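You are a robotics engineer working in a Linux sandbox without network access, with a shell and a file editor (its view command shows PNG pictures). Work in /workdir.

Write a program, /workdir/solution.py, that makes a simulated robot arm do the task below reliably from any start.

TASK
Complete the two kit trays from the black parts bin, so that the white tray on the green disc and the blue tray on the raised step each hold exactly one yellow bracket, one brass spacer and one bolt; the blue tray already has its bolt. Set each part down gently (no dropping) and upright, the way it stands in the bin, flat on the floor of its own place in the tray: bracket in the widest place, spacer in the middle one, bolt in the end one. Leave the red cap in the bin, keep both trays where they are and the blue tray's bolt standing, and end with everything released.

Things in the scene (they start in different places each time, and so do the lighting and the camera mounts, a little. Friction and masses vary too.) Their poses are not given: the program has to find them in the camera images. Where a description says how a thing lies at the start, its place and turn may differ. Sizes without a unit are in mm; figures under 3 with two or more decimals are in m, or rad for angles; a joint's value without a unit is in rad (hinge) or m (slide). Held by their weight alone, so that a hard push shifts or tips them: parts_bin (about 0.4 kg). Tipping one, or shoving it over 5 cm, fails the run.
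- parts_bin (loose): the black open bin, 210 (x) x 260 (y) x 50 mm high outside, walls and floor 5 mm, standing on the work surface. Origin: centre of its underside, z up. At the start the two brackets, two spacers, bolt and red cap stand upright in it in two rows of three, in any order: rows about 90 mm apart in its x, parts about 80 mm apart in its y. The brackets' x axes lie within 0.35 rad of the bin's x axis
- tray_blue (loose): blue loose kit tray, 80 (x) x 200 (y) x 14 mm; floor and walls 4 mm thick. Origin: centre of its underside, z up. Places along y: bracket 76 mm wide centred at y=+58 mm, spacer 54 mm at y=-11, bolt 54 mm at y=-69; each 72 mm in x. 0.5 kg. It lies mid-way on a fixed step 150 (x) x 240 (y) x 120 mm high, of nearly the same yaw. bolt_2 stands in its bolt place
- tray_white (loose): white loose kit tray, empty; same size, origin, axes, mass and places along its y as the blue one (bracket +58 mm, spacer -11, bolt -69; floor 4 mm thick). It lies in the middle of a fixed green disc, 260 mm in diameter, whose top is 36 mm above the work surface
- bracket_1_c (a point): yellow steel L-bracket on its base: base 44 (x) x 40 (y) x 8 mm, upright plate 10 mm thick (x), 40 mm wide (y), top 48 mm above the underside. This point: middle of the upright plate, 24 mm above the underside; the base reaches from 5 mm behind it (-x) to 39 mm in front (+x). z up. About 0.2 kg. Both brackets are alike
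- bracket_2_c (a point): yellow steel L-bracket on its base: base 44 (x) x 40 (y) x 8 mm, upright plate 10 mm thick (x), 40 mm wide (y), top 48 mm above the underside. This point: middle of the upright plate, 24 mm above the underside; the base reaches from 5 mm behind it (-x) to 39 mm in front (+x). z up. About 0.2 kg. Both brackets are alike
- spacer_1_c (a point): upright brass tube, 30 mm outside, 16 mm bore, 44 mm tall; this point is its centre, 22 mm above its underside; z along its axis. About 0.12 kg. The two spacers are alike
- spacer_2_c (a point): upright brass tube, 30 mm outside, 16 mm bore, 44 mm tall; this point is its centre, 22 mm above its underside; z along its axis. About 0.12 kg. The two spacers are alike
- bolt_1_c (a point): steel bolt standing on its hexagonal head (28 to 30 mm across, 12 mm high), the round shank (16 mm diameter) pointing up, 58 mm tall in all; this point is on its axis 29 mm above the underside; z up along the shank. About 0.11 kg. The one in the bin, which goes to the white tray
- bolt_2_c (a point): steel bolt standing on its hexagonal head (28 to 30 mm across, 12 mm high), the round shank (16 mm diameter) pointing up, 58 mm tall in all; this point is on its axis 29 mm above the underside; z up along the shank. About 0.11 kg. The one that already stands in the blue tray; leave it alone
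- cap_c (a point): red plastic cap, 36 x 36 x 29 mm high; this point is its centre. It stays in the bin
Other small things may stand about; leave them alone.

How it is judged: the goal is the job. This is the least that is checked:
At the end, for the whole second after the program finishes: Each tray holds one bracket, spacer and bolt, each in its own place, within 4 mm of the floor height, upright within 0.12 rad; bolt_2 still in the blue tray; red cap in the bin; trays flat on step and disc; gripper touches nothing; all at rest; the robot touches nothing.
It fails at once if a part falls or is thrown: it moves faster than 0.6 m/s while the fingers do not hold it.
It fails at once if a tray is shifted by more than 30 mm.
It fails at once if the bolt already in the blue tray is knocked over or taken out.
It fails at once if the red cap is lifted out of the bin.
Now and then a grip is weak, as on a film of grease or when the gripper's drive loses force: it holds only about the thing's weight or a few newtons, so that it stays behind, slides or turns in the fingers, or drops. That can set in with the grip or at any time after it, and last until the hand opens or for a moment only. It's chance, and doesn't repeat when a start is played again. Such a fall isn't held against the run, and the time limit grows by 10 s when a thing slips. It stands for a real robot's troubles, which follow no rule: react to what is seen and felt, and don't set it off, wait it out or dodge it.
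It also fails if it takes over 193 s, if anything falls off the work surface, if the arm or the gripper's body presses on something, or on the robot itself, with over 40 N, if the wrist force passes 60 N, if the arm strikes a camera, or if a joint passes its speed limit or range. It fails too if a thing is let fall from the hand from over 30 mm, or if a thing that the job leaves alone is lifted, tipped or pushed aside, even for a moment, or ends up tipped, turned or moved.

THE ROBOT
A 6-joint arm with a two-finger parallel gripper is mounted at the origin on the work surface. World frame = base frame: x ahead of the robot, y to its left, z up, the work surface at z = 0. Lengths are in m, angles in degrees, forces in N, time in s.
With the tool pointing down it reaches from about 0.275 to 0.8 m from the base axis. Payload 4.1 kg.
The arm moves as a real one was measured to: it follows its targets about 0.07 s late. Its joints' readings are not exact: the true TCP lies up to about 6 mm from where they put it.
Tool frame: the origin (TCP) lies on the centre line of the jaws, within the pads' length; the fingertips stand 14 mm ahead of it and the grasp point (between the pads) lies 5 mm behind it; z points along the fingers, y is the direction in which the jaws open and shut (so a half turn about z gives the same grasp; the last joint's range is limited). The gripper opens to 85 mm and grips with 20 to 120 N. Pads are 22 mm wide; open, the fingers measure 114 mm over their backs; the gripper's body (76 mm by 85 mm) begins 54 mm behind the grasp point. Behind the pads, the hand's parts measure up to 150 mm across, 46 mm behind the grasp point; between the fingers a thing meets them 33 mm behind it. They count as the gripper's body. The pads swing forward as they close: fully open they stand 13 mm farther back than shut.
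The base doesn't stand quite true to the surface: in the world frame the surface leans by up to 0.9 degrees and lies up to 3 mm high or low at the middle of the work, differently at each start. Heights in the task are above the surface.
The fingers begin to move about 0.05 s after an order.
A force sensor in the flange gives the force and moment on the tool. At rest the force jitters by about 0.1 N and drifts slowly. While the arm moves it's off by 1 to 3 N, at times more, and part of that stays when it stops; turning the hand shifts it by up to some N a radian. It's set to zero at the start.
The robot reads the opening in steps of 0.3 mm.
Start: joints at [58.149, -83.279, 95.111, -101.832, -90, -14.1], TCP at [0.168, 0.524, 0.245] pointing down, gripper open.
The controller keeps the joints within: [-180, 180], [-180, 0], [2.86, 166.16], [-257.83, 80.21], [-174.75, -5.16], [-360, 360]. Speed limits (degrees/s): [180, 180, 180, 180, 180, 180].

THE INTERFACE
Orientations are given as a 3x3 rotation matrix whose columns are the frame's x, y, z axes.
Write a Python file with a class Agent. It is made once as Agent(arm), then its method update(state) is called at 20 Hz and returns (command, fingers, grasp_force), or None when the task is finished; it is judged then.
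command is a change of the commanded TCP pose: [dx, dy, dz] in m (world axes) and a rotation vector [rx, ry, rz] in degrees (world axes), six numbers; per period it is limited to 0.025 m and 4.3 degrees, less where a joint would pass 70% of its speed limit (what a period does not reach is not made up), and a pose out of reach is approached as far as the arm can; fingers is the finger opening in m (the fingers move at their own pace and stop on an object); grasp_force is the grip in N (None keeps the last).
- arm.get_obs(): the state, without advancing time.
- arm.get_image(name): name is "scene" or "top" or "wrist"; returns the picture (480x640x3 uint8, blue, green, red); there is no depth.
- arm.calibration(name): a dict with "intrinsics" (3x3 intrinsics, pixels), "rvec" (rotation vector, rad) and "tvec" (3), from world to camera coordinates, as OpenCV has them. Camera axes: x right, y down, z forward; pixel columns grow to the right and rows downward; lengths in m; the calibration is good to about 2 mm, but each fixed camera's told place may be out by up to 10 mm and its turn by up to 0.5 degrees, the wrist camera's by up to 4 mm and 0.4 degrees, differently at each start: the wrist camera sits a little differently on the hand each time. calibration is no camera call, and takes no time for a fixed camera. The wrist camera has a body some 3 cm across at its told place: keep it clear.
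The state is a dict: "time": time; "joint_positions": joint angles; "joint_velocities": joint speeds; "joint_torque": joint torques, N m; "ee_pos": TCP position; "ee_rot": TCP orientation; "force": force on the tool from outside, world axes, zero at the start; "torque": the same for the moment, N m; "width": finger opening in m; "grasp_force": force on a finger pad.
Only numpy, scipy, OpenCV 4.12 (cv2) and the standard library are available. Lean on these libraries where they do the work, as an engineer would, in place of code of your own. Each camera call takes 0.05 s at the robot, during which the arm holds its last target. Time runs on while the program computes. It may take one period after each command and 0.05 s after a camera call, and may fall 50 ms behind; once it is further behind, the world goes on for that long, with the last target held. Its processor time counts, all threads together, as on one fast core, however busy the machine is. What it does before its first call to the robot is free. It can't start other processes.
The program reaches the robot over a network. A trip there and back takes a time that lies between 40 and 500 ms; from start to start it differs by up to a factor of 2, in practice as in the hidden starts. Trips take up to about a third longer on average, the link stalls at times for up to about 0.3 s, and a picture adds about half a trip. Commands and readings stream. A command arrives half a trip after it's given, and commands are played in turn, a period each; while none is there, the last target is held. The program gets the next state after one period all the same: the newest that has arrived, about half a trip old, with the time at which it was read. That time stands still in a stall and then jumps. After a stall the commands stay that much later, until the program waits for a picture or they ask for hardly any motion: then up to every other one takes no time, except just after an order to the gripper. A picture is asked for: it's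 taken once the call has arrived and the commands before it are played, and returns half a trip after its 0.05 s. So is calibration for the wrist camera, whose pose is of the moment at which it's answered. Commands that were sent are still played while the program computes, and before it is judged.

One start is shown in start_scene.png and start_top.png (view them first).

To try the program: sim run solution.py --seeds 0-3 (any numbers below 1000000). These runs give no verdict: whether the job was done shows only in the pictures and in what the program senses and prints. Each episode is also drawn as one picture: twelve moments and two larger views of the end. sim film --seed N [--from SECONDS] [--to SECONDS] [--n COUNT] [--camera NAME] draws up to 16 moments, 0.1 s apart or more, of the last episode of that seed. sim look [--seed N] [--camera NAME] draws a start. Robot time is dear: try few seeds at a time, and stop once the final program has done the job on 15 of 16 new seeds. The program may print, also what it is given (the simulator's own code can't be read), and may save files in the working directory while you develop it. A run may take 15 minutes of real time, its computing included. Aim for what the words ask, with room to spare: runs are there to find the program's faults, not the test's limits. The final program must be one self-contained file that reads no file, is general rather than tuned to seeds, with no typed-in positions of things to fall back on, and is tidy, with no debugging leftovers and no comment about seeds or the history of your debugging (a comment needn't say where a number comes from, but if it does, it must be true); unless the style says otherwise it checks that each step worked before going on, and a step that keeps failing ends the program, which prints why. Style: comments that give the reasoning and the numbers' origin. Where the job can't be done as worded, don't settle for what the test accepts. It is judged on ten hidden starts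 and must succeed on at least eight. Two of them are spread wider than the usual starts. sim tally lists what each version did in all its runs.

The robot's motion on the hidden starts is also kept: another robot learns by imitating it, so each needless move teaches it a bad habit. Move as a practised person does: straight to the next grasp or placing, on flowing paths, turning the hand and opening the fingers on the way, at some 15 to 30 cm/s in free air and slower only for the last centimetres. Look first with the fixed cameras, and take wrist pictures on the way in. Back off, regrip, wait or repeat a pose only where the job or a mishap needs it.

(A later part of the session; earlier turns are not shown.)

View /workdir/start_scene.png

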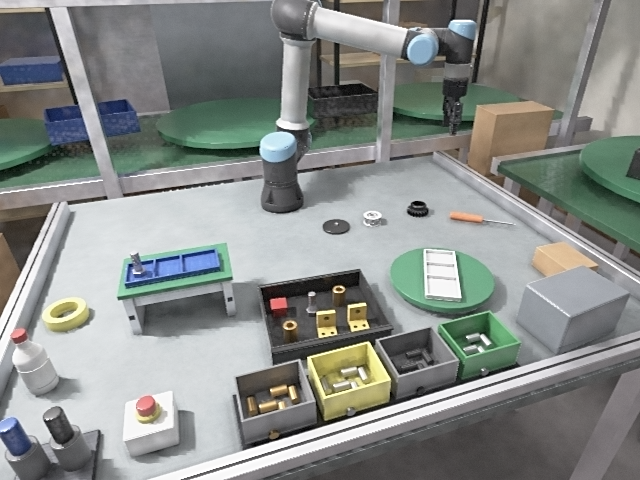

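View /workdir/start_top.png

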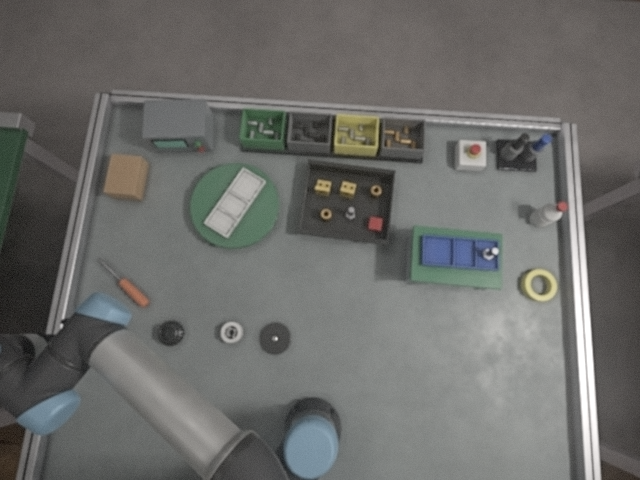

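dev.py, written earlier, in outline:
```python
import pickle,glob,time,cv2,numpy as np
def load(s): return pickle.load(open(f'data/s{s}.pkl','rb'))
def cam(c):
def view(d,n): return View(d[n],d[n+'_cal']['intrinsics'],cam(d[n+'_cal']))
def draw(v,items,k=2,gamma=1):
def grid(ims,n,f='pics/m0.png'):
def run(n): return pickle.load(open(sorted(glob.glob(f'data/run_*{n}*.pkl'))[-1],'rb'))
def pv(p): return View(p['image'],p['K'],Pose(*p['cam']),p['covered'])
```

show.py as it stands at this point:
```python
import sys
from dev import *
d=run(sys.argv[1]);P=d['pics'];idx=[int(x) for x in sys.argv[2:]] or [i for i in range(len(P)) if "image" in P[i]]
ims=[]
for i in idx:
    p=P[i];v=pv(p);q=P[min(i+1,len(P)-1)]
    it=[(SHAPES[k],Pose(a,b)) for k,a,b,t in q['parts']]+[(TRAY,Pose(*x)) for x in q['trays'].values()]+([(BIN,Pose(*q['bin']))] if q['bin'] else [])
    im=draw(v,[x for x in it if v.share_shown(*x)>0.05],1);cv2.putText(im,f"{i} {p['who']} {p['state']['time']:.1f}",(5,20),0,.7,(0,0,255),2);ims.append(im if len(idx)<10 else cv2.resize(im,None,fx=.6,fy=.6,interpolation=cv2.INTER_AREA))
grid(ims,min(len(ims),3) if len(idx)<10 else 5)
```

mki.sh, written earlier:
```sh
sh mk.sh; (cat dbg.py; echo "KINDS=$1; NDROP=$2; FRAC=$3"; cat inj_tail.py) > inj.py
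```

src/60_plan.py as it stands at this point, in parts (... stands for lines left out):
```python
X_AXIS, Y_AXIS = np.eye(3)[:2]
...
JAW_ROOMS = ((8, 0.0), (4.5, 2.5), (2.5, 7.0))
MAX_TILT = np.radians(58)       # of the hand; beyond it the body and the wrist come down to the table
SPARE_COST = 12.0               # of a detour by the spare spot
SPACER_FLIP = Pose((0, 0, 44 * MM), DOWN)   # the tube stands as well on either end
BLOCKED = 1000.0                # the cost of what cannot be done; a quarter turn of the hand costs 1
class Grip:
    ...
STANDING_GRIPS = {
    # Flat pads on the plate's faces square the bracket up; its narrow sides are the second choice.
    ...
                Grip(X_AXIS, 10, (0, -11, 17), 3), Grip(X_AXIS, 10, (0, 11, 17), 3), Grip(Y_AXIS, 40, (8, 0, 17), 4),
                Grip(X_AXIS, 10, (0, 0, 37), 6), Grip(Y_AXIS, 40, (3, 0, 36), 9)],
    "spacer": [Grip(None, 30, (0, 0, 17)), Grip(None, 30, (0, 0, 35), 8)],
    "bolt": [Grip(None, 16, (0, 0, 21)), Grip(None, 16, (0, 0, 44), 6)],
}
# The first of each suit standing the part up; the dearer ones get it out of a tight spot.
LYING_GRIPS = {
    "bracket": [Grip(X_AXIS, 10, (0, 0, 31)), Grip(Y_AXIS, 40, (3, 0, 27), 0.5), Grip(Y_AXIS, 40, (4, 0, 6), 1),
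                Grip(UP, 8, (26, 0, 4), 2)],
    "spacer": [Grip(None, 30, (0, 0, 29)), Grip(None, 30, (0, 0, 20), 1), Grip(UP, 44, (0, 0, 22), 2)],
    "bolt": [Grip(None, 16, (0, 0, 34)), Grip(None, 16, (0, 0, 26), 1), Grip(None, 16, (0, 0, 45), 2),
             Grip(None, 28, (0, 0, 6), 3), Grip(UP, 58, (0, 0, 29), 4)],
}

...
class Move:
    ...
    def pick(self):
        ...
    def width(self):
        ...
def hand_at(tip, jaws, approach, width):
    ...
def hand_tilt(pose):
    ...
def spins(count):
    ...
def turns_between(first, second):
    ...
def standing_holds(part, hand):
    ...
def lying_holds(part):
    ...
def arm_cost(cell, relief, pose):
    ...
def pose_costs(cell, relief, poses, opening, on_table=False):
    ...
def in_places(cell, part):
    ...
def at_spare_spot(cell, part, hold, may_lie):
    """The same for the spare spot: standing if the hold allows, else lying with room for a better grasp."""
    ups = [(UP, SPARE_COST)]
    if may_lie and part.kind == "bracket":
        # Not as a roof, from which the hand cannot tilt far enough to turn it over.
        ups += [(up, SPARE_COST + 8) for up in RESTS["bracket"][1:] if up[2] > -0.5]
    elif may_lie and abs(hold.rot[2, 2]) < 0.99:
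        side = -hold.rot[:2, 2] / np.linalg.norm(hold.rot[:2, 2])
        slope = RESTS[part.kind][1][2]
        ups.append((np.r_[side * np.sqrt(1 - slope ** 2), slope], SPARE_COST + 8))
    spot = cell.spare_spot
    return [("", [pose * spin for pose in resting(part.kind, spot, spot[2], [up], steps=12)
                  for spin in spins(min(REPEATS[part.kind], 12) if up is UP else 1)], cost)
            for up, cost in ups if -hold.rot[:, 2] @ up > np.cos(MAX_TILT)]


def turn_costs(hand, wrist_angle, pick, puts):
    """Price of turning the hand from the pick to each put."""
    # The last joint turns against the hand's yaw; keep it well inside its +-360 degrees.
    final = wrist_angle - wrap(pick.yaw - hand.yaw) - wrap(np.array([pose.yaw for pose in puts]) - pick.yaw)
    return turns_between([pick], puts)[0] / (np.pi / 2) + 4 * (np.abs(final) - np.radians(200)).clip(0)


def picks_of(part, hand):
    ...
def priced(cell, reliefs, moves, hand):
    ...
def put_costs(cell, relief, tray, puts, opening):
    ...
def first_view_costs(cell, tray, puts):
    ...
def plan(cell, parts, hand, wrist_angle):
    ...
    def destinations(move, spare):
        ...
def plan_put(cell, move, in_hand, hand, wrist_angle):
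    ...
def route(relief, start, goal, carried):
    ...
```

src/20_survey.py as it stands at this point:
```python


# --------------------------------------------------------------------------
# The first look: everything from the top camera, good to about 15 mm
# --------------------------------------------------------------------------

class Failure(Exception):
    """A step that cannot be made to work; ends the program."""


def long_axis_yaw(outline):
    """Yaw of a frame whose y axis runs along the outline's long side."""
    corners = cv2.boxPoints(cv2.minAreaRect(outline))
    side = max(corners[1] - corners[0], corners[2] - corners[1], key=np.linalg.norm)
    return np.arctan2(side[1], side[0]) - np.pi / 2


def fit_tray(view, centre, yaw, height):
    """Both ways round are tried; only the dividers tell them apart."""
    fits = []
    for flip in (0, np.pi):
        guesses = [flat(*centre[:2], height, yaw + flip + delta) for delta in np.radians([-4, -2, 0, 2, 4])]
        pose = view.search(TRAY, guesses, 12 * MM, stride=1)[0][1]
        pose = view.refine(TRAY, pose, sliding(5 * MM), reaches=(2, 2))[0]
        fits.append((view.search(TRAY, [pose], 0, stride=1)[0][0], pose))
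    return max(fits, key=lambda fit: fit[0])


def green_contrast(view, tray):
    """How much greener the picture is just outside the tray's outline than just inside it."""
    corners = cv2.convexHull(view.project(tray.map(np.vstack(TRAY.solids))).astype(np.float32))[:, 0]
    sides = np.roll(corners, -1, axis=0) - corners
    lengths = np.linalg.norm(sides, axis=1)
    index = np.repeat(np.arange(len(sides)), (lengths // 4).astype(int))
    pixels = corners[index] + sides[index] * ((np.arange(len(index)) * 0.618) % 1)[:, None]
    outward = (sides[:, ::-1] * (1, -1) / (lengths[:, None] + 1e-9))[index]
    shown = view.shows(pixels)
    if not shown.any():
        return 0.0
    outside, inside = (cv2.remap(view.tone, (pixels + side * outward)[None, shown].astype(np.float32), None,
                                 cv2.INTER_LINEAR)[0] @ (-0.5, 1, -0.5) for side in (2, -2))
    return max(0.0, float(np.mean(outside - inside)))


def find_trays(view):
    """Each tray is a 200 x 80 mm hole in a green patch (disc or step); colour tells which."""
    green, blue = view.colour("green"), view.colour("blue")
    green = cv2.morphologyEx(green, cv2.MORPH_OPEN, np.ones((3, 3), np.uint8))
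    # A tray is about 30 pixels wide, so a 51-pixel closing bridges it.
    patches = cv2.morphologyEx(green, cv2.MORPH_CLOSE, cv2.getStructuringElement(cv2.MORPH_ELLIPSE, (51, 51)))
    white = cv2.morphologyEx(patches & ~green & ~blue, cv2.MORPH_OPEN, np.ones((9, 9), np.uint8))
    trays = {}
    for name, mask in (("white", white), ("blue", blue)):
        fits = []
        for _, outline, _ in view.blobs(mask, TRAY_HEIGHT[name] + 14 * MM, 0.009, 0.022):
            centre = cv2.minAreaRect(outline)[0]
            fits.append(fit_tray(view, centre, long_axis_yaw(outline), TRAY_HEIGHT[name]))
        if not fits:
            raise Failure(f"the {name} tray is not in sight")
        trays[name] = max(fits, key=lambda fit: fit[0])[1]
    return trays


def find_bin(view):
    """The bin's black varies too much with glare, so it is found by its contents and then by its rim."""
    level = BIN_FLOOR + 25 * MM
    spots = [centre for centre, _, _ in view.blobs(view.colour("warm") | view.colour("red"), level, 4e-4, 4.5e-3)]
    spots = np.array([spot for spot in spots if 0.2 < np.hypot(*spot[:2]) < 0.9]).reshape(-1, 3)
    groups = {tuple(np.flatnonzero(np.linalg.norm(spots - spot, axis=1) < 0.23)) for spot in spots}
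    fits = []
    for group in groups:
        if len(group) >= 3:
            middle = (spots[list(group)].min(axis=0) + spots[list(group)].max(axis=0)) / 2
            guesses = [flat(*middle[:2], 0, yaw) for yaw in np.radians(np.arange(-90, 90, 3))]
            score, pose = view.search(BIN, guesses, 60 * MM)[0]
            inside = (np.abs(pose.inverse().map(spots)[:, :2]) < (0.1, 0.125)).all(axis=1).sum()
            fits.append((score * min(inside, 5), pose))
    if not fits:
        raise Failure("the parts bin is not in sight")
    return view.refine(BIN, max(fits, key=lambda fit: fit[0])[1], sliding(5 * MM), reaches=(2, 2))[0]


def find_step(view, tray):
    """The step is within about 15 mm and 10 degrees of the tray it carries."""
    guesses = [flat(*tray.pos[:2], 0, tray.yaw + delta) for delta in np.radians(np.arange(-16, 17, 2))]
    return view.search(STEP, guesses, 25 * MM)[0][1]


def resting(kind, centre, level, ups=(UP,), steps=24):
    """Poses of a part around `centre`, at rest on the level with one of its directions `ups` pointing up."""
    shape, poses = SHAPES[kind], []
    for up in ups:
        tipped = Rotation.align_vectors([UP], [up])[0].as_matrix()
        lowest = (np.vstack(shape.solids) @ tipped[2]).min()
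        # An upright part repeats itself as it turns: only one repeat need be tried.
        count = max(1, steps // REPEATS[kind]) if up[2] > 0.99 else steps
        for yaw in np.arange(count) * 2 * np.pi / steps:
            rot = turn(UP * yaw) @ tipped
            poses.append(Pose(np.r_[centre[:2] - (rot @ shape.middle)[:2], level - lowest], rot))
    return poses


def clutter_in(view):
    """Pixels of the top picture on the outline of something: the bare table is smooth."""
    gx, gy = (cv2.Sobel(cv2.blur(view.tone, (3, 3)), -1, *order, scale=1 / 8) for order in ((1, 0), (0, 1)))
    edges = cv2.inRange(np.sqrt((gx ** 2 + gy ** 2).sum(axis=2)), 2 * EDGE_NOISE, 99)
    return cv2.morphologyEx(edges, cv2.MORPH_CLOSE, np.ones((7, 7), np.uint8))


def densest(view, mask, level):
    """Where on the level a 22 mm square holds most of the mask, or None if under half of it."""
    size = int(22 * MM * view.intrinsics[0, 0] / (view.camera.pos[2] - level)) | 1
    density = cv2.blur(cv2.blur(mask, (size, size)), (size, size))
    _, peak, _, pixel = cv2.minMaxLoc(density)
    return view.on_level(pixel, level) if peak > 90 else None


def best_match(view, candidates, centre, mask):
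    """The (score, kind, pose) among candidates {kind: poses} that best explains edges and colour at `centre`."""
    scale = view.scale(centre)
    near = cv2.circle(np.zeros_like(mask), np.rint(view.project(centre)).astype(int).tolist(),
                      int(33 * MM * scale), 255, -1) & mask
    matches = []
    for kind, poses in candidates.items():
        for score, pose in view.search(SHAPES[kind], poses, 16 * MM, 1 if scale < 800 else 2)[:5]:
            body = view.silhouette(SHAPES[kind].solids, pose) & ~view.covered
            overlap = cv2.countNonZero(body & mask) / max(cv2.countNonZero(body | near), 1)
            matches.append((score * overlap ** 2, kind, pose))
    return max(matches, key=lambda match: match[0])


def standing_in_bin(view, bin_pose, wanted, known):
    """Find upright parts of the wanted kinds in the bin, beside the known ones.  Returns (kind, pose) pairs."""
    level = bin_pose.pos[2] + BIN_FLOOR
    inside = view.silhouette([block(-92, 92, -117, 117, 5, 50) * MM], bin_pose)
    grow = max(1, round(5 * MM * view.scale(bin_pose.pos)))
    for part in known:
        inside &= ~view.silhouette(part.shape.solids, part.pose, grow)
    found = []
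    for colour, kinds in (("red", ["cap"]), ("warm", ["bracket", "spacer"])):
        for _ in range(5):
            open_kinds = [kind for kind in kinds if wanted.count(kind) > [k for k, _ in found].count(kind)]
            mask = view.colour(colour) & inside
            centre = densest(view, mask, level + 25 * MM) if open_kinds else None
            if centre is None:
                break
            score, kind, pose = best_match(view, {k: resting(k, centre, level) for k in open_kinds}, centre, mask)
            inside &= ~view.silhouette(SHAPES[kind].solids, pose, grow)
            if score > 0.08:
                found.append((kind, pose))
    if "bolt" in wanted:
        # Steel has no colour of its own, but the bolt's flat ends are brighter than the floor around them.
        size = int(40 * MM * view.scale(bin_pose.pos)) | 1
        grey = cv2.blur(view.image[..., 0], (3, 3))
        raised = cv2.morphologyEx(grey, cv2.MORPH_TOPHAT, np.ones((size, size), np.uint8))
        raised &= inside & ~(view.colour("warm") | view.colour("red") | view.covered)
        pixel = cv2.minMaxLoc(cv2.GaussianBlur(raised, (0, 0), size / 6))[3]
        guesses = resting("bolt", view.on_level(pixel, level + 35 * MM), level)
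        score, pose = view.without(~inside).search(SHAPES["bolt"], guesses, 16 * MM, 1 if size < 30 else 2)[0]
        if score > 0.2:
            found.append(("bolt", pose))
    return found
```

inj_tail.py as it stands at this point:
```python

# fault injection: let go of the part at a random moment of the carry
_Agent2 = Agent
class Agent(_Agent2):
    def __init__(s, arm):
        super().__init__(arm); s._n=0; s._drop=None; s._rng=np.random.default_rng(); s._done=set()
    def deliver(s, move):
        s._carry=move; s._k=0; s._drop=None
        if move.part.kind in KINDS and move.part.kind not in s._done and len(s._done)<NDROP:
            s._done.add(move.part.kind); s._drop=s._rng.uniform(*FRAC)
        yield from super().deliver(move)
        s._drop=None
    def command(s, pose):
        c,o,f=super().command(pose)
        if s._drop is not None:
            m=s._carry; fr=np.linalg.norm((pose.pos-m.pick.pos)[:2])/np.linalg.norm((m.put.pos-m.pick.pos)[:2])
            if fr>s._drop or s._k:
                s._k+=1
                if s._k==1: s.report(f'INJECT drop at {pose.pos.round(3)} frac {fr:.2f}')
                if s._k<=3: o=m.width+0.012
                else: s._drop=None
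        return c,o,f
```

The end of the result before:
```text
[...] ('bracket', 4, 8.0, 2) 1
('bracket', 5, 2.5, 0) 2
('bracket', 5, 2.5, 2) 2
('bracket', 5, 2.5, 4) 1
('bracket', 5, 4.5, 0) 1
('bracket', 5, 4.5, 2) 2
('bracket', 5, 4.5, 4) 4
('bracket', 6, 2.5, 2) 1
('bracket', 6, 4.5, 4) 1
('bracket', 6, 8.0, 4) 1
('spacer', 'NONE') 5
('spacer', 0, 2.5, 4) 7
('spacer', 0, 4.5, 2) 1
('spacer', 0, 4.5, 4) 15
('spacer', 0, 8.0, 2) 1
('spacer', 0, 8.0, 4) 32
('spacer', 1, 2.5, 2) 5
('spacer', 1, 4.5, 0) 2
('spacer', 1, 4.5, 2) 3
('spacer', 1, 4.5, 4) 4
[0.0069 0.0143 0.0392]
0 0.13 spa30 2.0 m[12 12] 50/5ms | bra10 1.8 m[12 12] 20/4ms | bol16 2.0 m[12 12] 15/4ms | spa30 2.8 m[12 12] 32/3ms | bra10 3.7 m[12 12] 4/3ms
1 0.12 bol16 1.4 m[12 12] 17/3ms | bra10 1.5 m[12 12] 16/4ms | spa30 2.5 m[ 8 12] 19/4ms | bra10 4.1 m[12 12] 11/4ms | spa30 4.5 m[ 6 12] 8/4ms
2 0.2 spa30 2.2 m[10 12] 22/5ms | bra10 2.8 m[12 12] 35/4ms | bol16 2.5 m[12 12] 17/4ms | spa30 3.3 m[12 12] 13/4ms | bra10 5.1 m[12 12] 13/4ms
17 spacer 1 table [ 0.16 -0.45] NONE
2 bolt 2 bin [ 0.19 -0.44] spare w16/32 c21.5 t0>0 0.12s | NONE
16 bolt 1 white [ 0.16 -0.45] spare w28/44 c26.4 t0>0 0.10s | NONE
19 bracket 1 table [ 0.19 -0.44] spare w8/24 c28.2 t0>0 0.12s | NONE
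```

```bash
cd /workdir; cat > t18.py <<'E'
from dev import *
for s in (2,16,19):
  c=Cell(view(load(s),'top'));c.evidence=dict(bin=1,white=1,blue=1)
  for kind in ('bolt','bracket'):
    part=next(p for p in c.parts if p.kind==kind and p.movable);part.close_up=True;o=[]
    for P in resting(kind,c.spare_spot,c.spare_spot[2],[RESTS[kind][1]],12):
        part.pose=P;m=plan(c,[part],Pose(P.pos+UP*.1,DOWN),0)
        o.append((round(np.degrees(wrap(np.arctan2(P.rot[1,2],P.rot[0,2])-np.arctan2(P.pos[1],P.pos[0])))),m and round(float(m.cost))))
    print(s,kind,c.spare_spot,o)
grid([cv2.resize(np.ascontiguousarray((c.strangers.heights+c.relief().heights//2)[::-1,::-1]),None,fx=1,fy=1)],1)
E
python3 t18.py
```

View /workdir/pics/m0.png

```text
2 bolt [ 0.194 -0.44  -0.   ] [(-25, 10), (7, 9), (38, 9), (69, 6), (100, 6), (129, 6), (158, None), (-174, None), (-146, None), (-117, 6), (-87, 7), (-57, 10)]
2 bracket [ 0.194 -0.44  -0.   ] [(-116, None), (-87, 39), (-56, 19), (-25, None), (7, None), (38, None), (69, None), (99, 25), (128, 20), (157, None), (-174, None), (-145, None)]
16 bolt [ 0.156 -0.454 -0.   ] [(-20, 10), (12, 9), (43, 9), (74, 6), (104, 6), (134, 6), (162, None), (-170, None), (-141, None), (-112, 6), (-82, 6), (-52, 9)]
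16 bracket [ 0.156 -0.454 -0.   ] [(-112, None), (-82, 39), (-51, 19), (-20, None), (12, None), (43, None), (74, None), (104, 22), (133, 20), (162, None), (-169, None), (-141, None)]
19 bolt [ 0.188 -0.442 -0.   ] [(-24, 10), (7, 9), (39, 9), (70, 6), (100, 6), (130, 7), (158, None), (-173, None), (-145, None), (-116, 6), (-86, 6), (-56, 9)]
19 bracket [ 0.188 -0.442 -0.   ] [(-116, None), (-86, 39), (-55, 19), (-24, None), (7, None), (39, None), (70, None), (100, 22), (129, 20), (158, None), (-173, None), (-145, None)]
```

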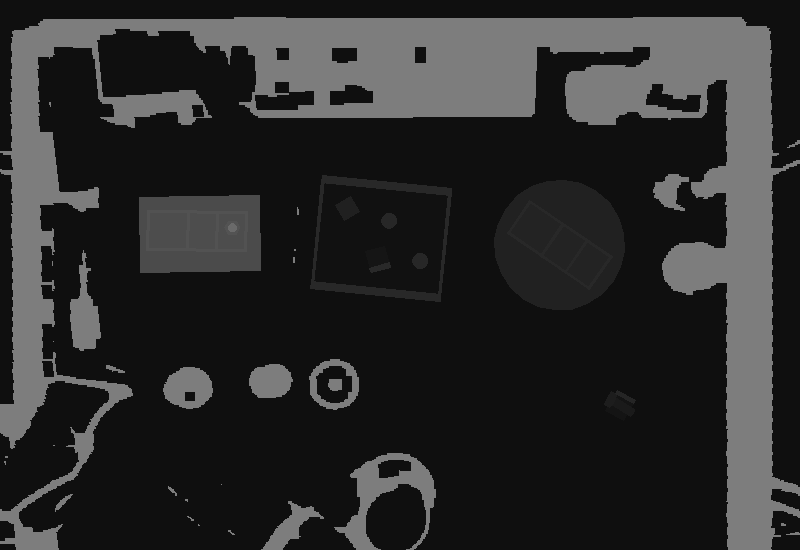

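```bash
cd /workdir; python3 - <<'E'
s=open('src/60_plan.py').read()
s=s.replace("Grip(Y_AXIS, 40, (3, 0, 27), 0.5), Grip(Y_AXIS, 40, (4, 0, 6), 1),","Grip(Y_AXIS, 40, (7, 0, 26), 0.5), Grip(Y_AXIS, 40, (22, 0, 4), 1),")
a=s.index("    return [(\"\", [pose * spin");b=s.index("def turn_costs")
s=s[:a]+'''    found = []
    for up, cost in ups:
        if up is UP:
            poses = [resting(part.kind, spot, spot[2])[0]] if part.kind != "bracket" else resting(part.kind, spot, spot[2])
            poses = [pose * spin for pose in poses for spin in spins(24 // len(poses))]
        else:
            # It should lie across the arm's direction, so that the tilted hand's wrist stays in easy reach.
            poses = [pose for pose in resting(part.kind, spot, spot[2], [up])
                     if abs(pose.rot[:2, 2] @ spot[:2]) < 0.35 * np.linalg.norm(spot[:2])]
        if -hold.rot[:, 2] @ up > np.cos(MAX_TILT):
            found.append(("", poses, cost))
    return found


'''+s[b:]
s=s.replace('''            poses = [resting(part.kind, spot, spot[2])[0]] if part.kind != "bracket" else resting(part.kind, spot, spot[2])
            poses = [pose * spin for pose in poses for spin in spins(24 // len(poses))]
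''','''            poses = [Pose(spot) * spin for spin in spins(24)]
''')
open('src/60_plan.py','w').write(s)
s=open('src/20_survey.py').read()
s=s.replace('''on the outline of something: the bare table is smooth."""''','''on something or its outline: the bare table is smooth and grey."""''').replace("cv2.morphologyEx(edges, cv2.MORPH_CLOSE","cv2.morphologyEx(edges | view.colour(\"warm\"), cv2.MORPH_CLOSE")
open('src/20_survey.py','w').write(s)
s=open('inj_tail.py').read()
s=s.replace("        s._drop=None\n    def command","        s._drop=None\n        if len(s._done)>=NDROP and move.part.tray and not s.cell.lost and all(p.tray or (p.upright and s.cell.in_bin(p.centre)) for p in s.cell.parts): raise Failure('TEST DONE')\n    def command")
s=s.replace("super().__init__(arm); s._n=0;","super().__init__(arm); s._n=0;")
s+='''    def grasp(s, move):
        if not move.part.upright: s.report(f"   lying grasp w{move.grip.width} at {move.grip.point} open {move.opening*1e3:.0f} cost {move.cost:.1f} tilt {np.degrees(hand_tilt(move.pick)):.0f} to '{move.tray}' part {move.part.centre.round(3)} up {move.part.pose.rot[2].round(2)}")
        return (yield from super().grasp(move))
LIMIT=75
'''
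open('inj_tail.py','w').write(s)
E
python3 t18.py | grep bra; python3 t13.py 0 90 | grep NONE | grep -v 'bracket 4';  sh mki.sh "('bolt','spacer','bracket')" 2 "(0.1,0.9)"; sim run inj.py --seeds 12,3,7,20 | grep -v drawn
```

```text
2 bracket [ 0.194 -0.44  -0.   ] [(-116, None), (-87, 7), (-56, 6), (-25, 12), (7, None), (38, None), (69, None), (99, 26), (128, 6), (157, None), (-174, None), (-145, None)]
16 bracket [ 0.156 -0.454 -0.   ] [(-112, None), (-82, 7), (-51, 6), (-20, 12), (12, None), (43, None), (74, None), (104, 26), (133, 6), (162, None), (-169, None), (-141, None)]
19 bracket [ 0.188 -0.442 -0.   ] [(-116, None), (-86, 7), (-55, 6), (-24, 12), (7, None), (39, None), (70, None), (100, 26), (129, 6), (158, None), (-173, None), (-145, None)]
17 spacer 1 table [ 0.15 -0.46] NONE
23 bolt 2 bin [ 0.15 -0.53] NONE
seed 12: ran (76.42 s, 8.54 s of it while the program computed)
  peaks (forces smoothed over 0.04 s; joint_speed as a share of its limit): {'wrist_N': 19.53, 'joint_speed': 0.65}
  printed:
    log 9811
       6.3 s  INJECT drop at [ 0.532 -0.138  0.192] frac 0.61
       6.9 s  the bolt slipped out of the fingers
       7.5 s  found the bolt lying
      10.6 s  no bolt where one was expected
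      10.9 s  found the bolt lying
      14.0 s  no bolt where one was expected
      14.3 s  found the bolt lying
      17.8 s     lying grasp w16 at (0, 0, 26) open 32 cost 24.4 tilt 18 to '' part [ 0.546 -0.229  0.013] up [ 0.98  0.13 -0.16]
      21.9 s  the fingers closed to 24 mm, not on the bolt
      23.0 s  found the bolt lying
      23.5 s     lying grasp w28 at (0, 0, 6) open 44 cost 24.5 tilt 18 to '' part [ 0.546 -0.229  0.012] up [ 0.98  0.12 -0.15]
      31.0 s     touch True 0.9 mm, tilt 19
      31.4 s  bolt set down for a new grasp
      32.5 s     lying grasp w16 at (0, 0, 34) open 32 cost 7.8 tilt 45 to 'white' part [ 0.181 -0.445  0.01 ] up [ 0.99  0.1  -0.12]
      43.1 s  the bolt has slid 5 mm and turned 2 degrees
      47.7 s     touch True 1.1 mm, tilt 52
      48.3 s  bolt set down in the white tray
      53.6 s  INJECT drop at [0.473 0.228 0.146] frac 0.11
      54.1 s  the spacer slipped out of the fingers
      54.6 s  found the spacer lying
      54.6 s     lying grasp w44 at (0, 0, 22) open 60 cost 27.0 tilt 18 to '' part [0.456 0.154 0.006] up [1. 0. 0.]
      60.9 s  the spacer has slid 16 mm and turned 0 degrees
      65.1 s     touch True -18.4 mm, tilt 0
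      65.5 s  spacer set down for a new grasp
      66.7 s     lying grasp w30 at (0, 0, 29) open 46 cost 5.7 tilt 45 to 'white' part [ 0.186 -0.446  0.014] up [ 0.95 -0.31  0.02]
seed 3: stopped at 32.66 s: the force at the wrist passed 60 N (32.66 s, 2.67 s of it while the program computed)
  peaks (forces smoothed over 0.04 s; joint_speed as a share of its limit): {'wrist_N': 60.11, 'joint_speed': 0.43}
  printed:
    log 9815
       6.8 s  INJECT drop at [0.542 0.297 0.232] frac 0.79
       7.4 s  the spacer slipped out of the fingers
       9.7 s  found the spacer standing
      15.3 s     touch True -1.4 mm, tilt 0
      15.9 s  spacer set down in the blue tray
      19.4 s  INJECT drop at [0.601 0.001 0.11 ] frac 0.20
      20.0 s  the bolt slipped out of the fingers
      20.5 s  found the bolt lying
      29.2 s     touch True -0.2 mm, tilt 0
      29.6 s  spacer set down in the white tray
      32.5 s  the hand met something on the way to the bracket
seed 7: ran (42.65 s, 4.42 s of it while the program computed)
  peaks (forces smoothed over 0.04 s; joint_speed as a share of its limit): {'wrist_N': 9.69, 'joint_speed': 0.49}
  printed:
    log 9816
       5.2 s  INJECT drop at [0.5   0.038 0.201] frac 0.32
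       5.8 s  the bolt slipped out of the fingers
       6.3 s  found the bolt lying
      10.5 s     lying grasp w16 at (0, 0, 26) open 32 cost 10.8 tilt 54 to 'white' part [ 0.522 -0.003  0.132] up [ 0.94 -0.3  -0.14]
      20.7 s  the bolt has slid 7 mm and turned 2 degrees
      23.2 s     touch True -4.2 mm, tilt 44
      23.7 s  bolt set down in the white tray
      29.3 s  INJECT drop at [ 0.591 -0.181  0.181] frac 0.76
      29.9 s  the spacer slipped out of the fingers
      30.4 s  found the spacer lying
      31.6 s     lying grasp w30 at (0, 0, 29) open 46 cost 5.8 tilt 35 to 'blue' part [ 0.642 -0.232  0.042] up [ 1. -0. -0.]
      40.9 s     touch True -2.4 mm, tilt 55
      41.3 s  spacer set down in the blue tray
      41.3 s  stopping: TEST DONE
seed 20: ran (55.63 s, 7.62 s of it while the program computed)
  peaks (forces smoothed over 0.04 s; joint_speed as a share of its limit): {'wrist_N': 15.25, 'joint_speed': 0.56}
  printed:
    log 9814
       6.7 s  INJECT drop at [ 0.472 -0.211  0.139] frac 0.45
       7.4 s  the spacer slipped out of the fingers
       8.2 s  found the spacer standing
      12.7 s  INJECT drop at [ 0.48  -0.193  0.156] frac 0.52
      13.3 s  the bolt slipped out of the fingers
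      13.8 s  found the bolt lying
      17.8 s  no bolt where one was expected
      18.1 s  found the bolt lying
      20.6 s  no bolt where one was expected
      20.9 s  found the bolt lying
      23.4 s  no bolt where one was expected
      28.2 s  found the bolt lying
      35.7 s     touch True -1.8 mm, tilt 0
      36.1 s  spacer set down in the white tray
      44.0 s     touch True 2.6 mm, tilt 0
      44.4 s  bracket set down in the white tray
      53.7 s     touch True -2.0 mm, tilt 0
      54.1 s  bracket set down in the blue tray
      54.1 s  stopping: the hand finds no way to take the spacer or the bolt
4 run
```

```bash
cd /workdir; for n in 9811 9815 9814; do python3 -c "
from dev import *
print([(i,p['who'][:4],round(p['state']['time'],1)) for i,p in enumerate(run($n)['pics'])])"; done; python3 show.py 9815 2 3 7 8 9 10 11 12 13; cp pics/m0.png pics/m1.png; python3 show.py 9814 2 3 4 5 6 7 8 9 10; cp pics/m0.png pics/m2.png; python3 show.py 9811 2 3 4 7 8 9 15 16 17
```

View /workdir/pics/m2.png

```text
[(0, 'work', 0.0), (1, 'appr', 2.7), (2, 'loca', 7.5), (3, 'appr', 10.6), (4, 'loca', 10.9), (5, 'appr', 14.0), (6, 'loca', 14.3), (7, 'appr', 17.8), (8, 'loca', 23.0), (9, 'appr', 23.5), (10, 'deli', 29.0), (11, 'let_', 31.4), (12, 'appr', 32.5), (13, 'deli', 43.1), (14, 'deli', 44.3), (15, 'deli', 45.5), (16, 'let_', 48.3), (17, 'appr', 51.9), (18, 'loca', 54.6), (19, 'deli', 60.9), (20, 'let_', 65.5), (21, 'appr', 66.7), (22, 'deli', 74.8)]
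[(0, 'work', 0.0), (1, 'appr', 3.5), (2, 'loca', 7.7), (3, 'loca', 7.7), (4, 'loca', 9.7), (5, 'deli', 12.8), (6, 'let_', 15.9), (7, 'appr', 17.7), (8, 'loca', 20.5), (9, 'appr', 23.5), (10, 'deli', 27.1), (11, 'let_', 29.6), (12, 'appr', 31.9)]
[(0, 'work', 0.0), (1, 'appr', 4.5), (2, 'loca', 8.2), (3, 'appr', 9.5), (4, 'appr', 10.7), (5, 'loca', 13.8), (6, 'appr', 17.8), (7, 'loca', 18.1), (8, 'appr', 20.6), (9, 'loca', 20.9), (10, 'appr', 23.4), (11, 'loca', 23.8), (12, 'loca', 23.8), (13, 'loca', 28.2), (14, 'appr', 30.0), (15, 'deli', 32.9), (16, 'let_', 36.1), (17, 'appr', 39.3), (18, 'deli', 42.4), (19, 'let_', 44.4), (20, 'appr', 46.5), (21, 'deli', 51.4), (22, 'let_', 54.1), (23, 'main', 54.1)]
Traceback (most recent call last):
  File "/workdir/show.py", line 6, in <module>
    p=P[i];v=pv(p);q=P[min(i+1,len(P)-1)]
      ~^^^
IndexError: list index out of range
```

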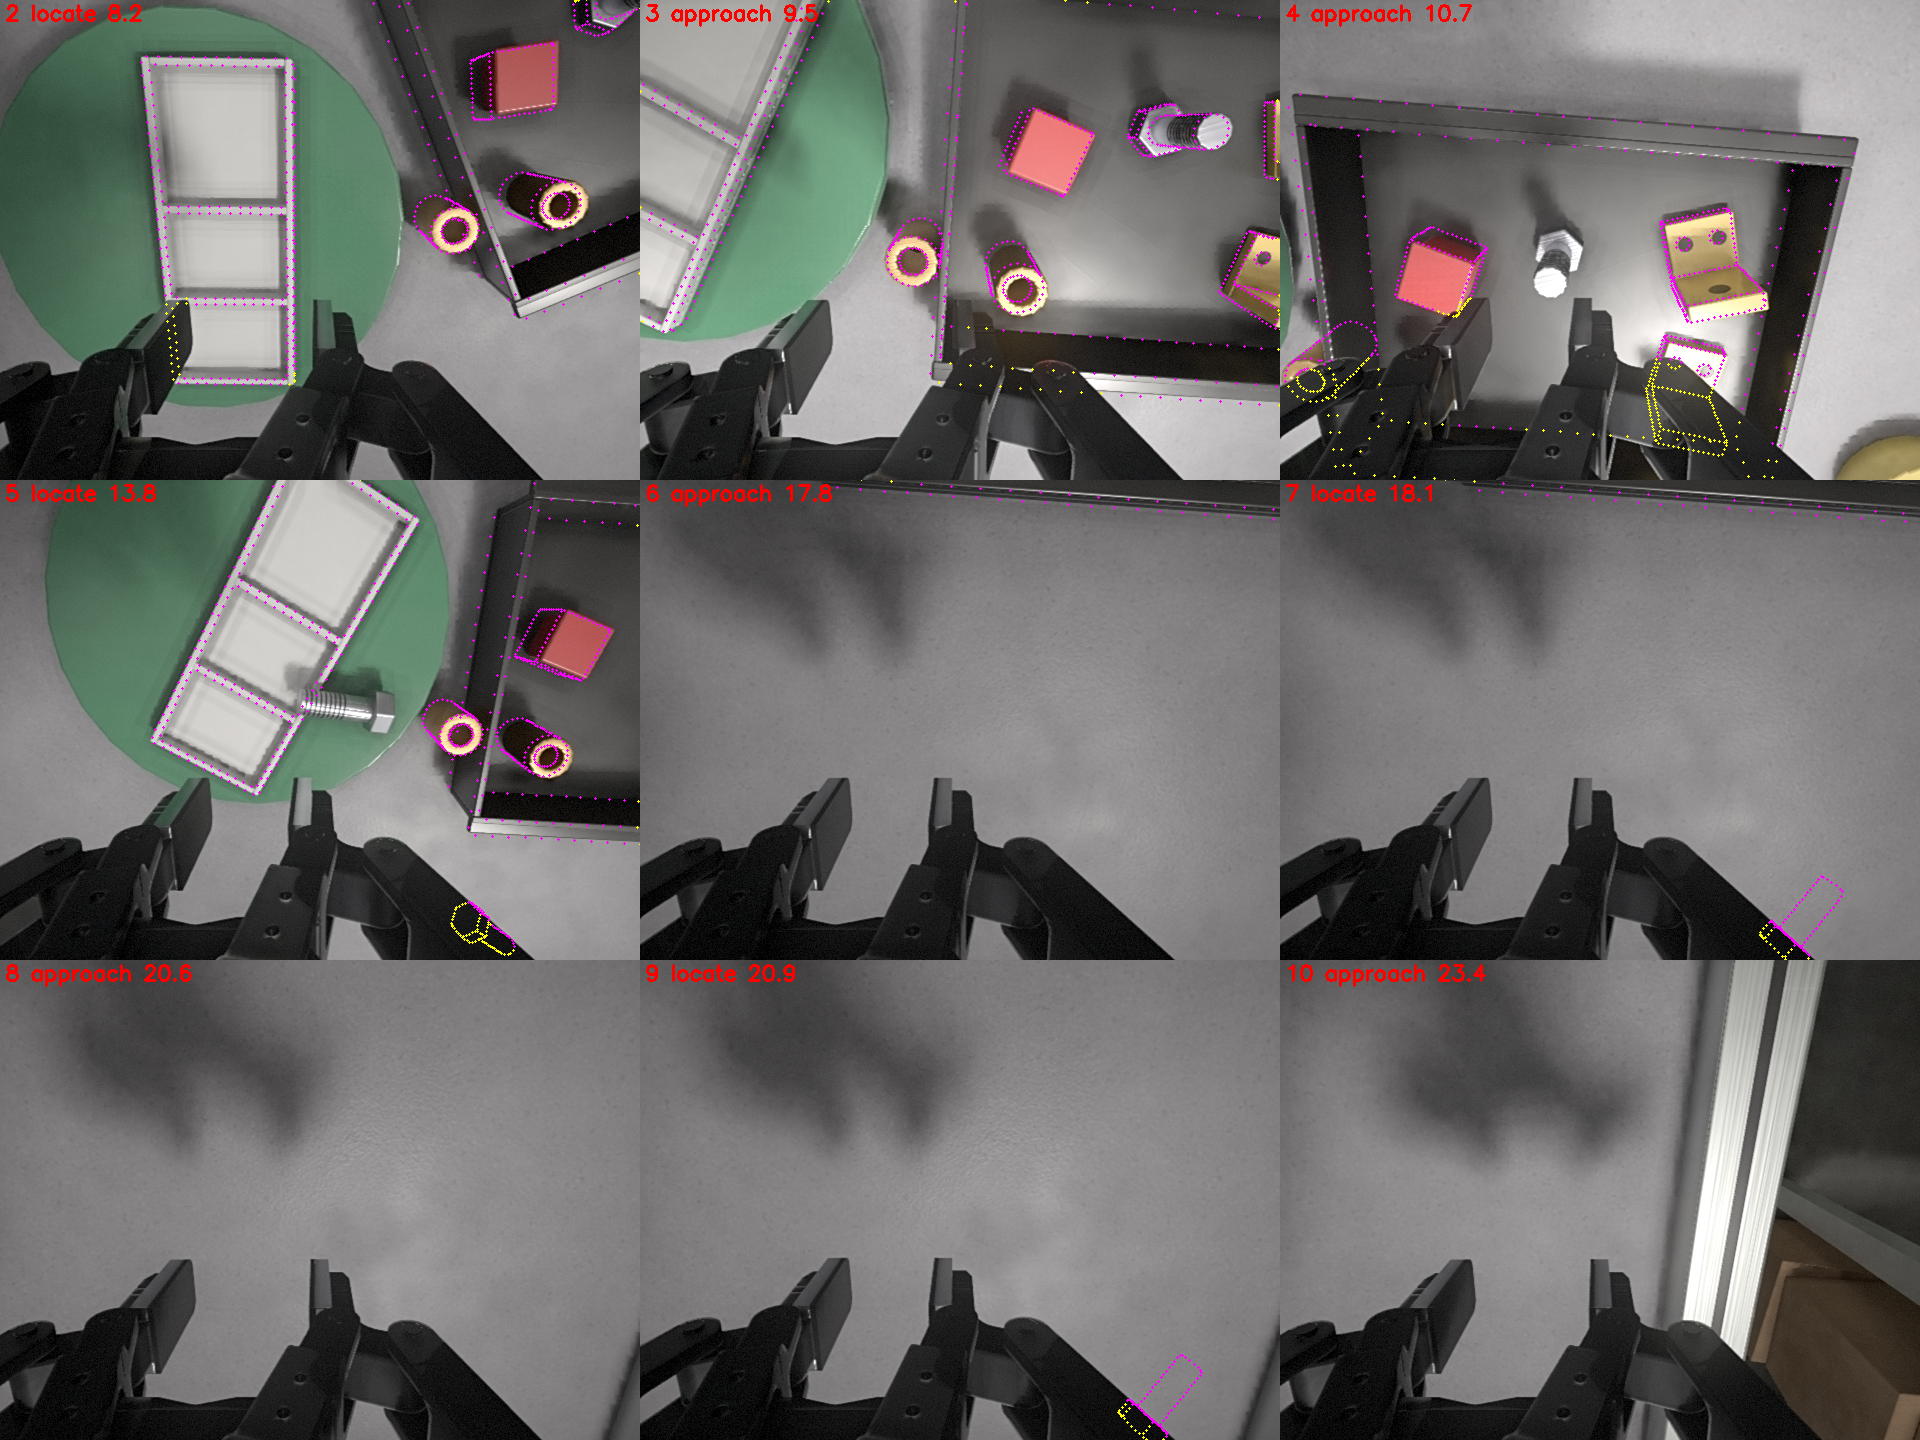

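```bash
cd /workdir; cp pics/m0.png pics/m2.png; python3 show.py 9815 2 4 8 9 12 11; python3 -c "
import cv2,numpy as np
a=cv2.imread('pics/m0.png');b=cv2.imread('pics/m2.png');cv2.imwrite('pics/m1.png',a)"; python3 show.py 9811 2 7 8 13 18 19; python3 -c "
from dev import *
cv2.imwrite('pics/m0.png',np.vstack([cv2.imread('pics/m1.png'),cv2.imread('pics/m0.png')]))
for st,c,r,o,dt in run(9815)['log'][-14:]: print(round(st['time'],2),st['ee_pos']*1e3,round(c[2]*1e3,1),round(st['width']*1e3,1),st['force'].round(1))"
```

View /workdir/pics/m0.png

```text
31.93 [649.7948 -19.2617 108.3585] 104.4 26.1 [-0.4 -0.  -0.3]
31.98 [649.8404 -19.3405 108.4482] 99.2 26.1 [-0.3  0.1  0.1]
32.02 [649.9304 -19.2928 107.9916] 92.0 26.1 [-0.5 -0.   0.7]
32.08 [650.0231 -19.2401 106.2419] 82.6 26.1 [-0.5 -0.   0.7]
32.12 [650.1115 -18.9594 102.6477] 71.3 26.1 [-0.3 -0.8  1.5]
32.17 [650.2565 -18.6251  97.9838] 61.1 26.1 [-0.6  0.   1.2]
32.23 [650.374  -18.0472  88.9935] 53.0 26.1 [-0.5 -0.4  0.7]
32.27 [650.4074 -17.6874  79.0264] 46.9 26.1 [0.7 0.5 0.9]
32.32 [650.2807 -17.4934  70.0337] 42.9 26.1 [ 0.4 -0.  -0.4]
32.38 [650.0179 -17.439   58.5042] 39.5 26.1 [-1.2 -0.5 -0.5]
32.42 [649.8911 -17.4195  51.9918] 36.1 26.1 [-0.6 -0.1  0. ]
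32.48 [649.8711 -17.4322  45.4775] 32.8 26.1 [-0.4 -0.6 -0.8]
32.52 [649.8952 -17.3998  42.4291] 34.0 26.1 [-1.8  2.3 10.1]
32.58 [651.3984 -17.0138  40.5958] 36.5 26.1 [-1.6 11.3 44.2]
```

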